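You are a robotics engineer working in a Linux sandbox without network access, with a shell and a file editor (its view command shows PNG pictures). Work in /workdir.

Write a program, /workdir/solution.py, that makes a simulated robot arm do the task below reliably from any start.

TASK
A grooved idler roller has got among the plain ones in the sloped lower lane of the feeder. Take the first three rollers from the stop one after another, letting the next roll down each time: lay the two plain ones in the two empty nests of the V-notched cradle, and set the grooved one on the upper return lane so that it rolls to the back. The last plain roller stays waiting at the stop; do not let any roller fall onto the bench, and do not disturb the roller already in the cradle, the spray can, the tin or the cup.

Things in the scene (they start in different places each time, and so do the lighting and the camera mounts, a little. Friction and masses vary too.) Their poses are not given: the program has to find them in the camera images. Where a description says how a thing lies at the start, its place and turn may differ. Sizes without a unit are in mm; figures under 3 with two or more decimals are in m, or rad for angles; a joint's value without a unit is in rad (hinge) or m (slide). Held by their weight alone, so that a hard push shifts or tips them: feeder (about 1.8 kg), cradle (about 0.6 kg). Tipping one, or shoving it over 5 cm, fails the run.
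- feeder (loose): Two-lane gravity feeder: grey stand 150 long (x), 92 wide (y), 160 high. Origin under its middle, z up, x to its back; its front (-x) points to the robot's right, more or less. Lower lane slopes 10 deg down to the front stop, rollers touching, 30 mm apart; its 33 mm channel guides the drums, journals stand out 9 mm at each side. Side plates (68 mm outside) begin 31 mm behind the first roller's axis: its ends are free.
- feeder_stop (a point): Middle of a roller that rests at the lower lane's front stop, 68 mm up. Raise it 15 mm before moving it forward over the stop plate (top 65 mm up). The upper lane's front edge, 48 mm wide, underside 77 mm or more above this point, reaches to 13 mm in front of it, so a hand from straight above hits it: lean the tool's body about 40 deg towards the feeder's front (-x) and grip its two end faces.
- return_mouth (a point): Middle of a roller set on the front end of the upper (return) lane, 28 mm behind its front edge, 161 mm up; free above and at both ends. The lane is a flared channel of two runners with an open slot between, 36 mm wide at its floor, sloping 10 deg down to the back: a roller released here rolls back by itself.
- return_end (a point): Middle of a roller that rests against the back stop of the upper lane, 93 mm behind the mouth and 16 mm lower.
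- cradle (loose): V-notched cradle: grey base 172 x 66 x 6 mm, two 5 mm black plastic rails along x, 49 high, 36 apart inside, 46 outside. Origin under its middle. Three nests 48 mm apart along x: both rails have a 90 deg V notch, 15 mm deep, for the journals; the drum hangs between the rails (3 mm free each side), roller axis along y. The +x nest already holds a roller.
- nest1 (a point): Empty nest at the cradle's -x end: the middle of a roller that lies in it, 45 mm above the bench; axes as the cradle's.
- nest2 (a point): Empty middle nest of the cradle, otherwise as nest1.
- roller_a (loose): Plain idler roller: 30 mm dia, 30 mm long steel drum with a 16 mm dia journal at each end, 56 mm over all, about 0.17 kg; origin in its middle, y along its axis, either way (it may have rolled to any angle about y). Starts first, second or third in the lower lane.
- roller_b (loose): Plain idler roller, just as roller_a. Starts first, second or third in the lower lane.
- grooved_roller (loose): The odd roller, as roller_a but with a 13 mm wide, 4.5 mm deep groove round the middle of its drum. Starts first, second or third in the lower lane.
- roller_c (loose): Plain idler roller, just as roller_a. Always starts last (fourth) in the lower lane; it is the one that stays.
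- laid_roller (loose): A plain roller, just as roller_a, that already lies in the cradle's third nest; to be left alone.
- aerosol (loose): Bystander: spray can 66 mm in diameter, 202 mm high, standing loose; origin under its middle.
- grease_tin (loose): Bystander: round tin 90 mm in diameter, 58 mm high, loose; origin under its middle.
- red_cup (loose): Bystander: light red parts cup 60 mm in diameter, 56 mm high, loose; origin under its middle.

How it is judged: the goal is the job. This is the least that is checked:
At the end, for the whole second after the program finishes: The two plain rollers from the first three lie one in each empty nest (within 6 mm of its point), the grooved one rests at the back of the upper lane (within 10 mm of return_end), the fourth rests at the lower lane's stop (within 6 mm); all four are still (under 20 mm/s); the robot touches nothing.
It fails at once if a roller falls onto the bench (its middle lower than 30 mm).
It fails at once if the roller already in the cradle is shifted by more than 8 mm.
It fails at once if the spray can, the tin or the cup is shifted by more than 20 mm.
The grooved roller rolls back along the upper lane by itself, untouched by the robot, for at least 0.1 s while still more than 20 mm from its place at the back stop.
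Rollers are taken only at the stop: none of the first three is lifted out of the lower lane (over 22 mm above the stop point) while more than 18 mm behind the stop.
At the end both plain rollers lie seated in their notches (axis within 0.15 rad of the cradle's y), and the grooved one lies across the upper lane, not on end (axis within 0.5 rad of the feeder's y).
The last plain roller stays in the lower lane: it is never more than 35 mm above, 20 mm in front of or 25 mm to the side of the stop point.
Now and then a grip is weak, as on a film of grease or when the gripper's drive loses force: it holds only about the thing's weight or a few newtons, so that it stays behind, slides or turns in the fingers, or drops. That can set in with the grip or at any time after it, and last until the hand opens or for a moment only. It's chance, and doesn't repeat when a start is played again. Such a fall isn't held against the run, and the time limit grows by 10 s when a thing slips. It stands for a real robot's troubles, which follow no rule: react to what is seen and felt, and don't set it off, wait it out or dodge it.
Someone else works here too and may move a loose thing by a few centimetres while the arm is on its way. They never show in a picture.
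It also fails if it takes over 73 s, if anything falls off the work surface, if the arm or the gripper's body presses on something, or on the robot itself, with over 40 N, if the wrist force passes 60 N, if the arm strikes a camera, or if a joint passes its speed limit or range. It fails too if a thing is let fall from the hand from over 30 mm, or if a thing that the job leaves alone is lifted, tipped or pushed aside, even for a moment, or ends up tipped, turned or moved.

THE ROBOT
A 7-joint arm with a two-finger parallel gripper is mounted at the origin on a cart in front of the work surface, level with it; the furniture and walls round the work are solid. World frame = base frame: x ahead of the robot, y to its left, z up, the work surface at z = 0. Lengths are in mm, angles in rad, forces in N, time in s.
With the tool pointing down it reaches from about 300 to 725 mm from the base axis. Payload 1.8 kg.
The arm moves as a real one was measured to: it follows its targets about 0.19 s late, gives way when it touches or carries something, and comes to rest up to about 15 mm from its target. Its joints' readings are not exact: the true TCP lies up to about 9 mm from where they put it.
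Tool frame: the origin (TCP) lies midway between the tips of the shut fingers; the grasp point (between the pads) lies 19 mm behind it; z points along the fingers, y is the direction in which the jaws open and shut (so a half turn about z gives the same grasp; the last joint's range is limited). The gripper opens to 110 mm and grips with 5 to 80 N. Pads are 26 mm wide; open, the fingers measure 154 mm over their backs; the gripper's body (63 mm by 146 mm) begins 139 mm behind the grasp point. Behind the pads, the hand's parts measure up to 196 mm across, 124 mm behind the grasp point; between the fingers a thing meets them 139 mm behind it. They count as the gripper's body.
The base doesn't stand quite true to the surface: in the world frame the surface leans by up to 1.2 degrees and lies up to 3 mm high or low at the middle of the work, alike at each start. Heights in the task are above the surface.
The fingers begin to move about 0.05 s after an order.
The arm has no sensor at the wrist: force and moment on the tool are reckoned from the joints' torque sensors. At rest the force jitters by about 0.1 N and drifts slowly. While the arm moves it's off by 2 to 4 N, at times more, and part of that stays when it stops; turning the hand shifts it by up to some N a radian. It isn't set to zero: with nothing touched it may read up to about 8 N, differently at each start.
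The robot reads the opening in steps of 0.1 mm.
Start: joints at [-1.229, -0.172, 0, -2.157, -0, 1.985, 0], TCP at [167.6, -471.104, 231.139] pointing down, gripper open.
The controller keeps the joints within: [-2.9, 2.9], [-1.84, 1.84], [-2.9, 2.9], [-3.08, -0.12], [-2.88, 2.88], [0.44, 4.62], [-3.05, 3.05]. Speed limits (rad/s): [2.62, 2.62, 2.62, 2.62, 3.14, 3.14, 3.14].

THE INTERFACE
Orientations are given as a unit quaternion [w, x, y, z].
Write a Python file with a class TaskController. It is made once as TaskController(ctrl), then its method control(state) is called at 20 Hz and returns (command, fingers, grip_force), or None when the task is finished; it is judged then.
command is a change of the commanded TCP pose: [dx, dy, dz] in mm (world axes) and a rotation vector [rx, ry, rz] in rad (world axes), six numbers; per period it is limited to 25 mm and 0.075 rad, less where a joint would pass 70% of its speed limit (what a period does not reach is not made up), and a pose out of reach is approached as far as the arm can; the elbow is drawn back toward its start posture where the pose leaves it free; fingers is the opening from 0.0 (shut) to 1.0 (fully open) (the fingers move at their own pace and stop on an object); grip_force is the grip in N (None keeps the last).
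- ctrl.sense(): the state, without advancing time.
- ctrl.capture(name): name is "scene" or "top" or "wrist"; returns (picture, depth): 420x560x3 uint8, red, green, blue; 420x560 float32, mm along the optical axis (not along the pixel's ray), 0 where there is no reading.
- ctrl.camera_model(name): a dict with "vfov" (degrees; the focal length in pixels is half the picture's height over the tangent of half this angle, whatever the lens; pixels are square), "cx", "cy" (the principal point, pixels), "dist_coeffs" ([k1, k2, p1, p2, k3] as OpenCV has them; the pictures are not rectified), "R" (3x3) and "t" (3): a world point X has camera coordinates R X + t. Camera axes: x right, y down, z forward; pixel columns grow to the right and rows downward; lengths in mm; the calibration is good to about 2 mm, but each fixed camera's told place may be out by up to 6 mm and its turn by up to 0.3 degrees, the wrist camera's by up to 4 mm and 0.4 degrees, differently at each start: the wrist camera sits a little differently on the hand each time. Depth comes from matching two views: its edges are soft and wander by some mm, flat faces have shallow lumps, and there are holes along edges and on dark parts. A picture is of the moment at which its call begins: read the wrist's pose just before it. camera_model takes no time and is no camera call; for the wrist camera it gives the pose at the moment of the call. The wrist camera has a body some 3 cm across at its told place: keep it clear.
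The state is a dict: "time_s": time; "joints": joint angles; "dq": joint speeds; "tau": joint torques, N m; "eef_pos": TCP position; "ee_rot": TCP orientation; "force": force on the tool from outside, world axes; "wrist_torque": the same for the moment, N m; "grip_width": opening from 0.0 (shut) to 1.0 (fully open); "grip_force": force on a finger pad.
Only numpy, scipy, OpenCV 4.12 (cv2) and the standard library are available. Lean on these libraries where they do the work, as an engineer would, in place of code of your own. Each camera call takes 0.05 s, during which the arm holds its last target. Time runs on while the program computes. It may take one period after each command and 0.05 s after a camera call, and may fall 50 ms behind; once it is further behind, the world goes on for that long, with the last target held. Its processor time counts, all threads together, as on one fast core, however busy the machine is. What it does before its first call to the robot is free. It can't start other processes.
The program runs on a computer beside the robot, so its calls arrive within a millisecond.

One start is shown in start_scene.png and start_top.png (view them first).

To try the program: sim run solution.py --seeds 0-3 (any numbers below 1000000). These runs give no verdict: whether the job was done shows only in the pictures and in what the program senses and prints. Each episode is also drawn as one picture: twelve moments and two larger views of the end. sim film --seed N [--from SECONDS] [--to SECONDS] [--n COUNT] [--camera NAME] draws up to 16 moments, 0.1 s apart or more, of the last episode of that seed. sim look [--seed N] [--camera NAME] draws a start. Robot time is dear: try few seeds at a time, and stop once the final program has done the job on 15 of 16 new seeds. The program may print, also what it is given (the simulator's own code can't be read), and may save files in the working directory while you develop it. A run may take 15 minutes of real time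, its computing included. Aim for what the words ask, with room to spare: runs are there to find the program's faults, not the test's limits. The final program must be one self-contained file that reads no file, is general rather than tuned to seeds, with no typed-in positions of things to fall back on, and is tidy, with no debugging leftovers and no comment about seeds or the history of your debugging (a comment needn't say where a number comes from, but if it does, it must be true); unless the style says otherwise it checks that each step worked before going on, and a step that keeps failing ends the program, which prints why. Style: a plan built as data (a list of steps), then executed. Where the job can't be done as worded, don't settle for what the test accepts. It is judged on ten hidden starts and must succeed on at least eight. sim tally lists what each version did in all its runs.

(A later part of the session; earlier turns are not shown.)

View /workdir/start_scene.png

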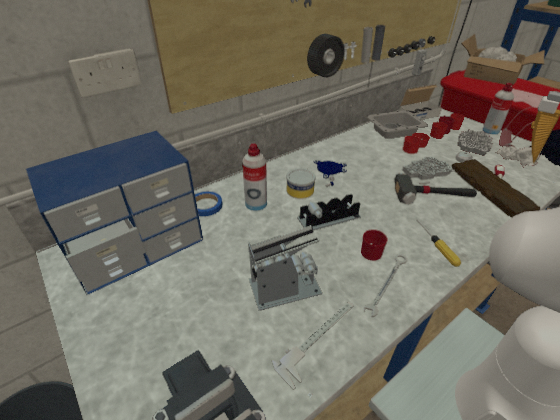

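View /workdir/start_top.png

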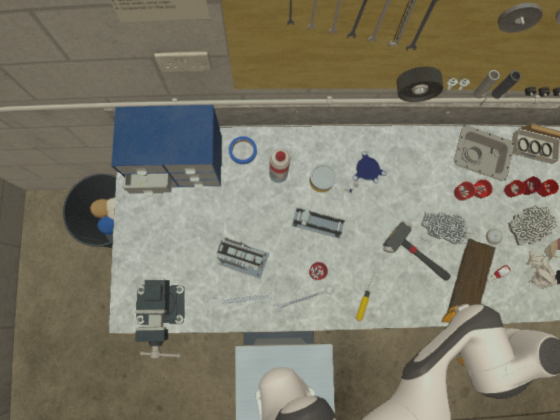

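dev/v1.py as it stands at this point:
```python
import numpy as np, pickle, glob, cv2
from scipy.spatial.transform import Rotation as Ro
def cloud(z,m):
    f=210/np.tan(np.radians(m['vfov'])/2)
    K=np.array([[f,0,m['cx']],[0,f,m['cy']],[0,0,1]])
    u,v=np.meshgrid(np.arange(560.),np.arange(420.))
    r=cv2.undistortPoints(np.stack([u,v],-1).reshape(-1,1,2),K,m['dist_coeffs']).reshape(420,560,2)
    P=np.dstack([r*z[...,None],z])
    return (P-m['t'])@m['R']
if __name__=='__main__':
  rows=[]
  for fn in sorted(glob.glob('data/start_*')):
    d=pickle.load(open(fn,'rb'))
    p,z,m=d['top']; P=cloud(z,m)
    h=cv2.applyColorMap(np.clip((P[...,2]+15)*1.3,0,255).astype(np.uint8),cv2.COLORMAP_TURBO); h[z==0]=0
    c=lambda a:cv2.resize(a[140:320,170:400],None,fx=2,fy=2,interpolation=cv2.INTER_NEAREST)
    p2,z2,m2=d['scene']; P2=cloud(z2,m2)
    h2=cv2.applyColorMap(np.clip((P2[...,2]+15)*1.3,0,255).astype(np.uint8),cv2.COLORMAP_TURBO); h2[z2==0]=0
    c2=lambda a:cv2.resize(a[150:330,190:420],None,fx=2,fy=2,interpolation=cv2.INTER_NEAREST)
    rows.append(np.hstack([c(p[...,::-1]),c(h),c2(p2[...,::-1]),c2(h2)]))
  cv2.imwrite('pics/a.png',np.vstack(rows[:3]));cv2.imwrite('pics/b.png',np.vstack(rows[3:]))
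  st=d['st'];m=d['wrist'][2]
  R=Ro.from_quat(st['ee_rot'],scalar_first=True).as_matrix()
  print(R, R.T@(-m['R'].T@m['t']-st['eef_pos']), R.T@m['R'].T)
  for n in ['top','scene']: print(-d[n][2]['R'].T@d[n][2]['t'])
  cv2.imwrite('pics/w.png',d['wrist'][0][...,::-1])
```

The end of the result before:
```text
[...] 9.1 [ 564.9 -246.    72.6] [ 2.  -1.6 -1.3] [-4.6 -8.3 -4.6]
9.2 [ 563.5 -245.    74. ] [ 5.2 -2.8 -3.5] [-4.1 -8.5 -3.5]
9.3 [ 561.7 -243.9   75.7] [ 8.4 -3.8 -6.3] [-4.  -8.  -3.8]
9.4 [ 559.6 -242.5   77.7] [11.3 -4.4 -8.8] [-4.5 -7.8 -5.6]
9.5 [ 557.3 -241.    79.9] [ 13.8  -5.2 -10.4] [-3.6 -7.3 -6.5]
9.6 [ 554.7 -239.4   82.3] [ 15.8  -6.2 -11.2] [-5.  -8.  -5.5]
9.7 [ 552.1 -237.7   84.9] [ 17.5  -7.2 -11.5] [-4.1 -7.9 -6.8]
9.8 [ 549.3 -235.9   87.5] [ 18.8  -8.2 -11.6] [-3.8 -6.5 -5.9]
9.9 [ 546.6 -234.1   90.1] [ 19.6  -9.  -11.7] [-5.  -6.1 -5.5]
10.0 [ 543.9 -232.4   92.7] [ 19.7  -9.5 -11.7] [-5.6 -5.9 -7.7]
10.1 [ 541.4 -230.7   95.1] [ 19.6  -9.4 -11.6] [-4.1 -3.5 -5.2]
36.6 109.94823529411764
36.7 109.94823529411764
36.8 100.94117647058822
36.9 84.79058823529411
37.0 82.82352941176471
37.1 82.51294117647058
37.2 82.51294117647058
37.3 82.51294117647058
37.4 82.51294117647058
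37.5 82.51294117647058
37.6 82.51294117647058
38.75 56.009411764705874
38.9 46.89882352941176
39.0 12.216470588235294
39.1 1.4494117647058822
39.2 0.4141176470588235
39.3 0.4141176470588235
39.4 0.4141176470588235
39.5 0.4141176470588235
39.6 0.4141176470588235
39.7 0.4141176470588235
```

```bash
cd /workdir; cat > dev/v4.py <<'E'
import sys; sys.path.insert(0,'dev')
from v1 import *
log,shots=pickle.load(open('data/explore.pkl','rb'))
def plane(P,z):
    Q=P[(z>0)&(abs(P[...,2])<20)][::5]
    for i in range(6):
        A=np.c_[Q[:,:2],np.ones(len(Q))]; c=np.linalg.lstsq(A,Q[:,2],rcond=None)[0]; r=Q[:,2]-A@c; Q=Q[abs(r)<2.5*r.std()]
    return c,r.std()
def scat(P,col,ax,lim,sc=4):
    im=np.full((int((lim[3]-lim[2])*sc),int((lim[1]-lim[0])*sc),3),255,np.uint8)
    for g in range(int(np.ceil(lim[0]/10))*10,lim[1],10): 
        im[:,int((g-lim[0])*sc)]=(255,200,200) if g%50 else (255,80,80)
    for g in range(int(np.ceil(lim[2]/10))*10+10,lim[3],10): im[int((lim[3]-g)*sc)]=(255,200,200) if g%50 else (255,80,80)
    u=((P[:,ax[0]]-lim[0])*sc).astype(int);v=((lim[3]-P[:,ax[1]])*sc).astype(int)
    k=(u>=0)&(v>=0)&(u<im.shape[1]-1)&(v<im.shape[0]-1)
    for a in (0,1):
      for b in (0,1): im[v[k]+a,u[k]+b]=col[k]
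    return im
if __name__=='__main__':
  out=[]
  for name,st,m,p,z in shots[1:12]:
    P=cloud(z,m); c,s=plane(P,z); print(name,c.round(4),round(c@[500,0,1],1),s.round(2))
    P[...,2]-=P[...,0]*c[0]+P[...,1]*c[1]+c[2]
    if name in('f55','ftop','fside','c25','cside'):
        o,y=([476,274,0],51) if name[0]=='f' else ([571,-224,0],82)
        Q=Ro.from_euler('z',y,degrees=True).inv().apply(P[z>0]-o); col=p[z>0][:,::-1]
        k=(abs(Q[:,1])<50)&(Q[:,2]>2); Q=Q[k];col=col[k]; o=np.argsort(Q[:,2]);Q=Q[o];col=col[o]
        out.append(np.vstack([scat(Q,col,(0,1),(-100,100,-50,50),3),scat(Q,col,(0,2),(-100,100,-10,180),3)]))
  out.append(out[0]*0)
  cv2.imwrite('pics/a.png',np.vstack([np.hstack(out[2:5]),np.hstack(out[:2]+out[5:])]))
  S=[pickle.load(open(fn,'rb')) for fn in sorted(glob.glob('data/start_*'))]
  out=[]
  for d in S:
    p,z,m=d['wrist'];st=d['st'];P=cloud(z,m); Q=Ro.from_quat(st['ee_rot'],scalar_first=True).inv().apply(P[z>0]-st['eef_pos']); col=p[z>0][:,::-1]
    k=Q[:,2]<20;Q=Q[k];col=col[k]
    out.append(np.vstack([scat(Q,col,(1,2),(-100,100,-130,20),3),scat(Q,col,(1,0),(-100,100,-30,30),3)]))
  cv2.imwrite('pics/b.png',np.vstack([np.hstack(out[:3]),np.hstack(out[3:])]))
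E
python3 dev/v4.py
```

View /workdir/pics/a.png

View /workdir/pics/b.png

```text
c150 [-0.0081 -0.0168  3.882 ] -0.2 0.8
c60 [-0.007  -0.0143  3.3591] -0.1 0.72
c25 [-0.0074 -0.0135  3.1293] -0.6 0.69
cside [-4.8000e-03 -1.4000e-03  3.8177e+00] 1.4 0.71
clean [-0.0189 -0.0148  4.6866] -4.8 0.73
ftop [ 9.1000e-03 -2.8000e-03  3.6903e+00] 8.3 0.88
f200 [-0.0059 -0.0099  5.5266] 2.6 0.95
f110 [-3.5000e-03 -4.8000e-03  5.2695e+00] 3.5 0.81
f55 [-3.8000e-03 -1.6000e-03  5.1455e+00] 3.3 0.76
ffront [-5.2000e-03 -7.0000e-04  2.3594e+00] -0.3 0.99
fside [ 0.0184  0.0121 -1.9932] 7.2 0.79
```

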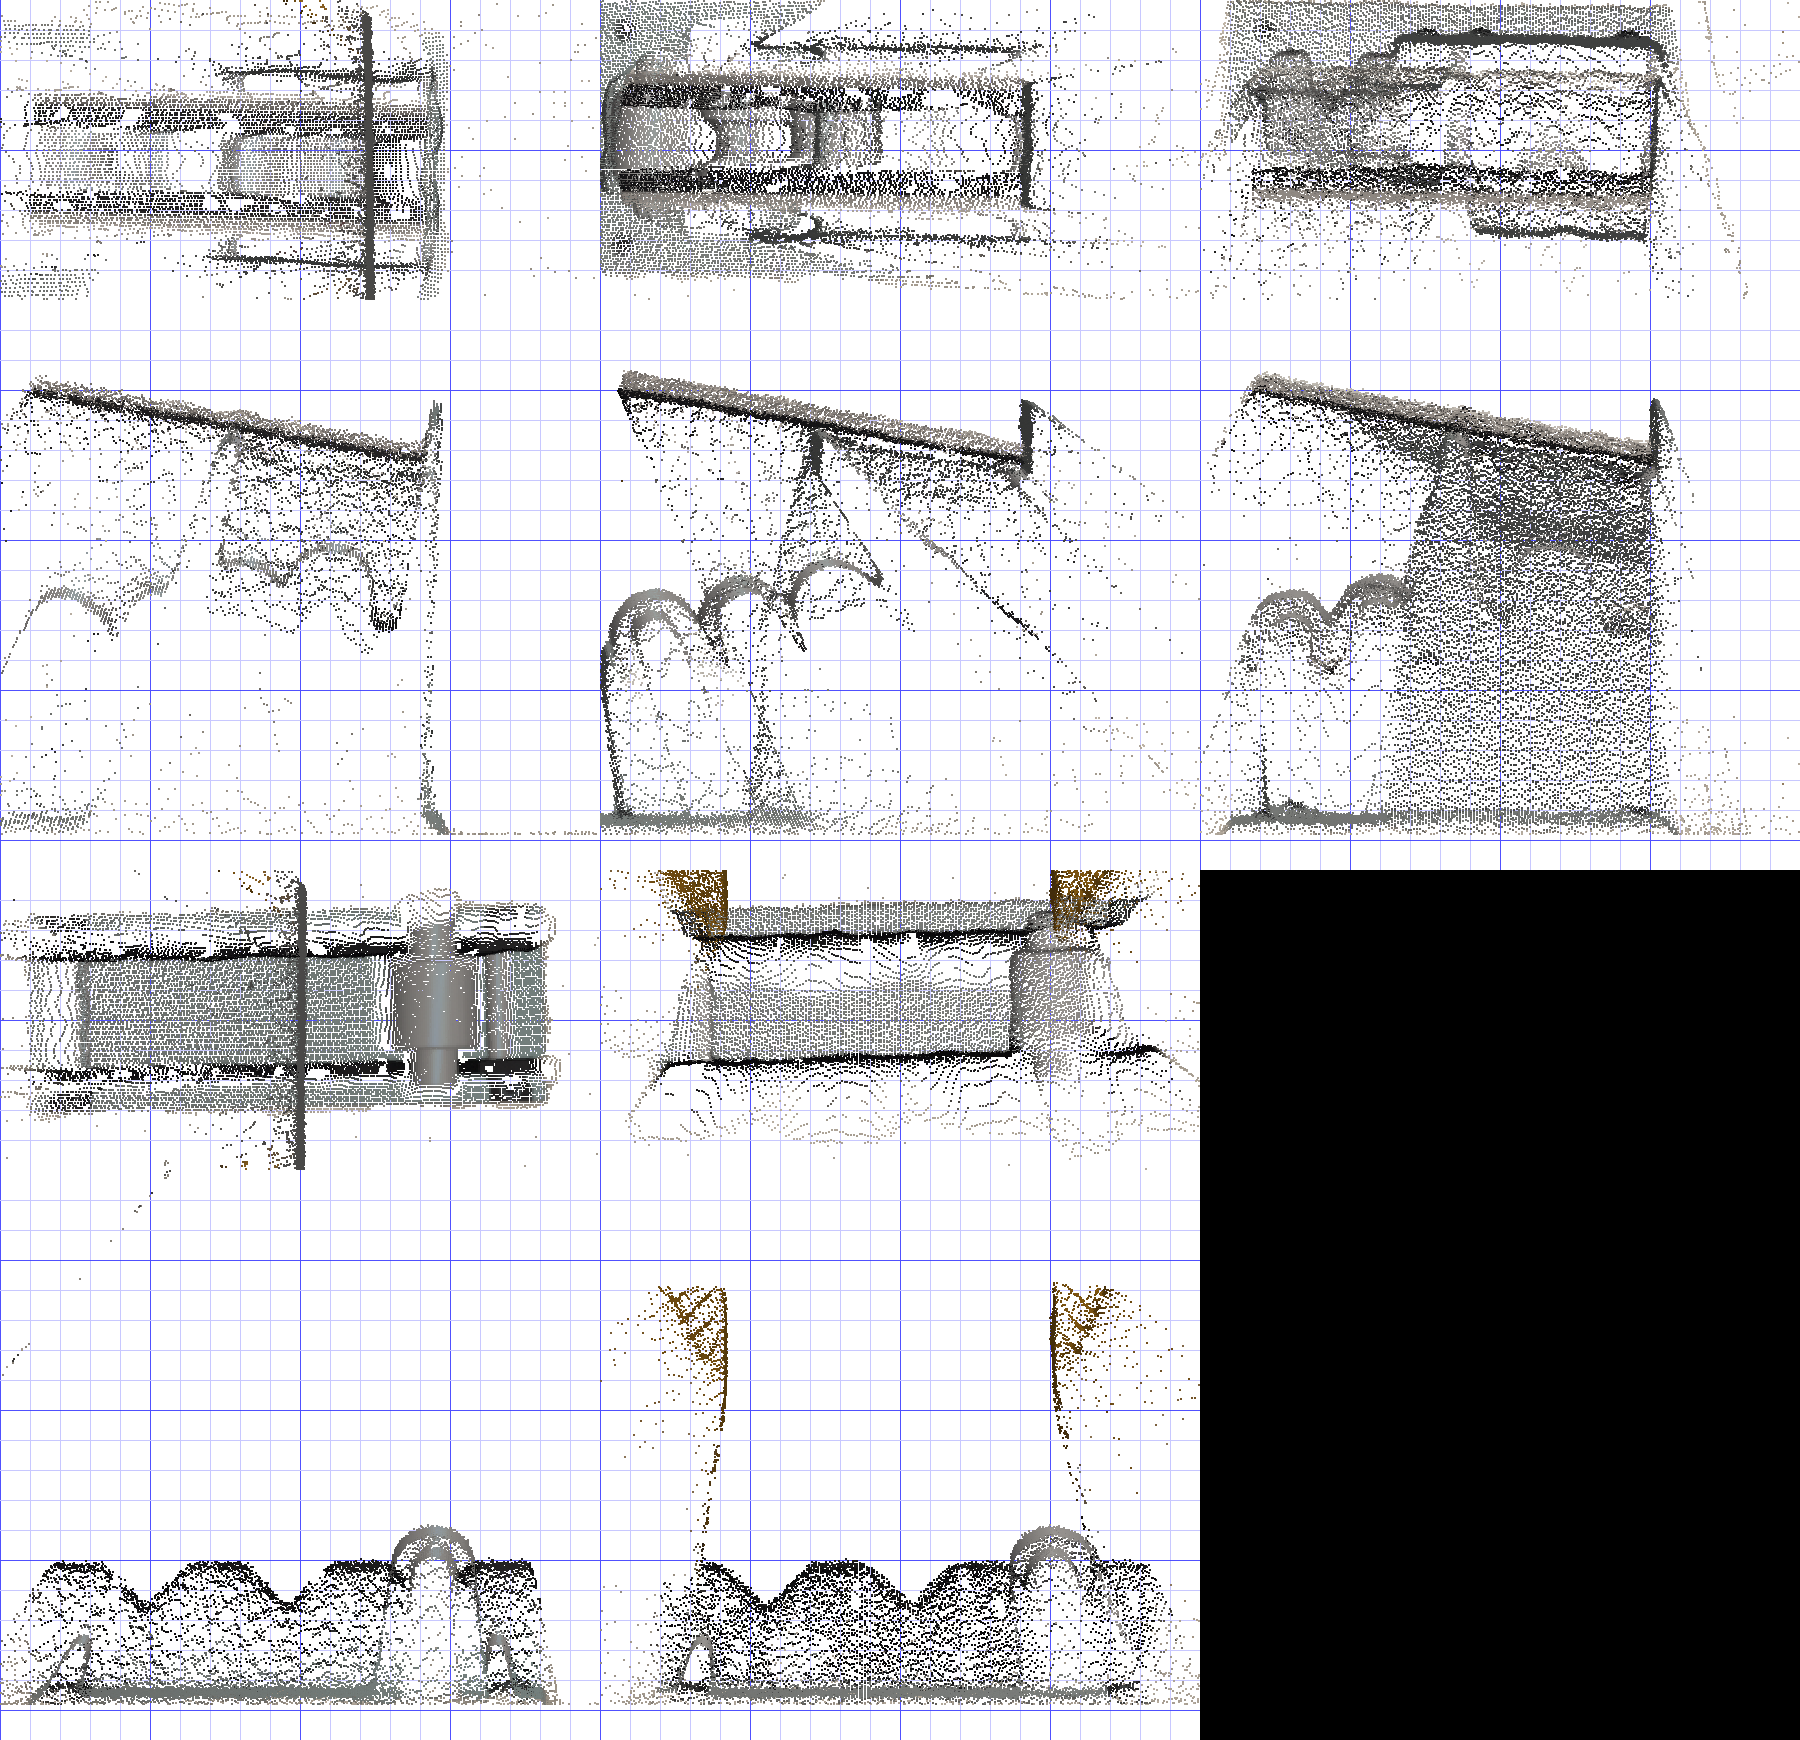

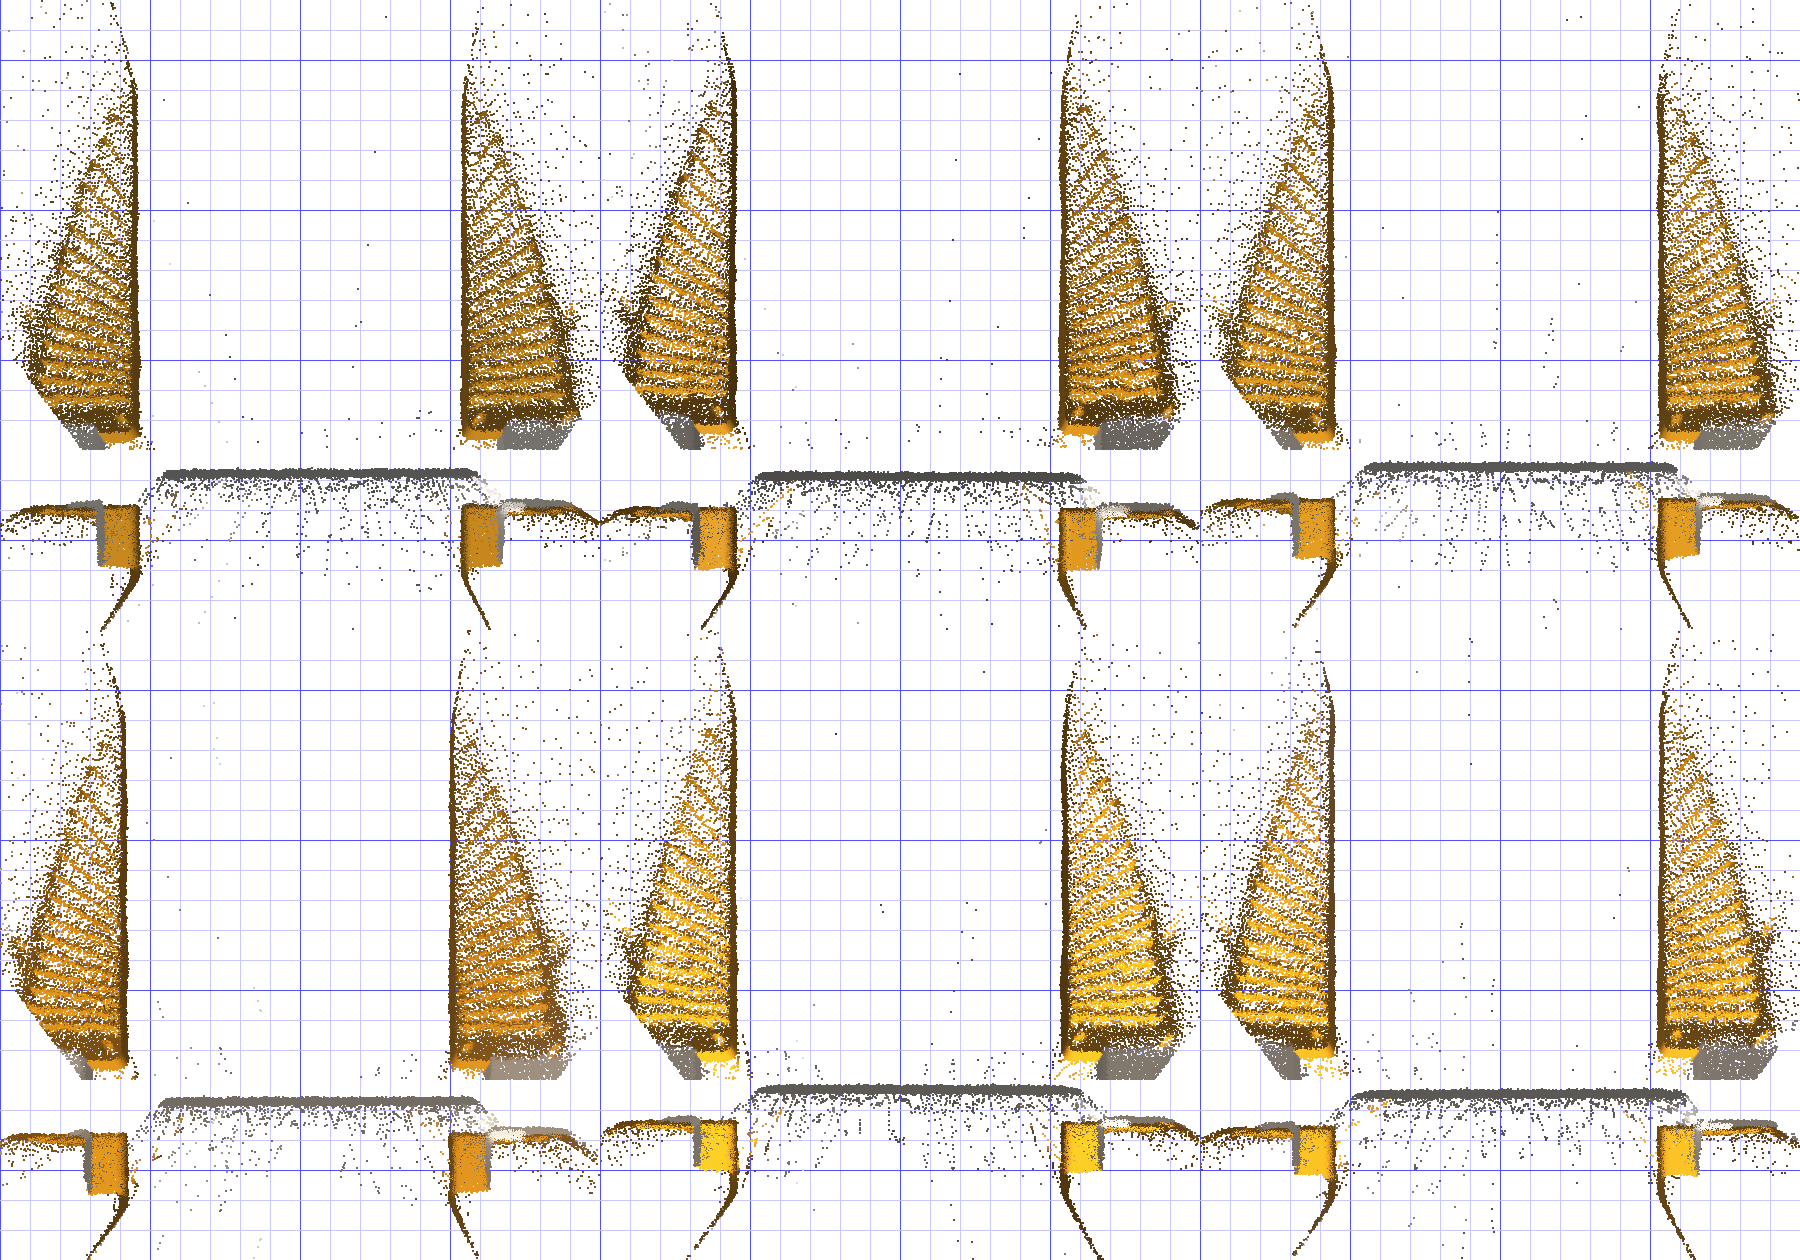

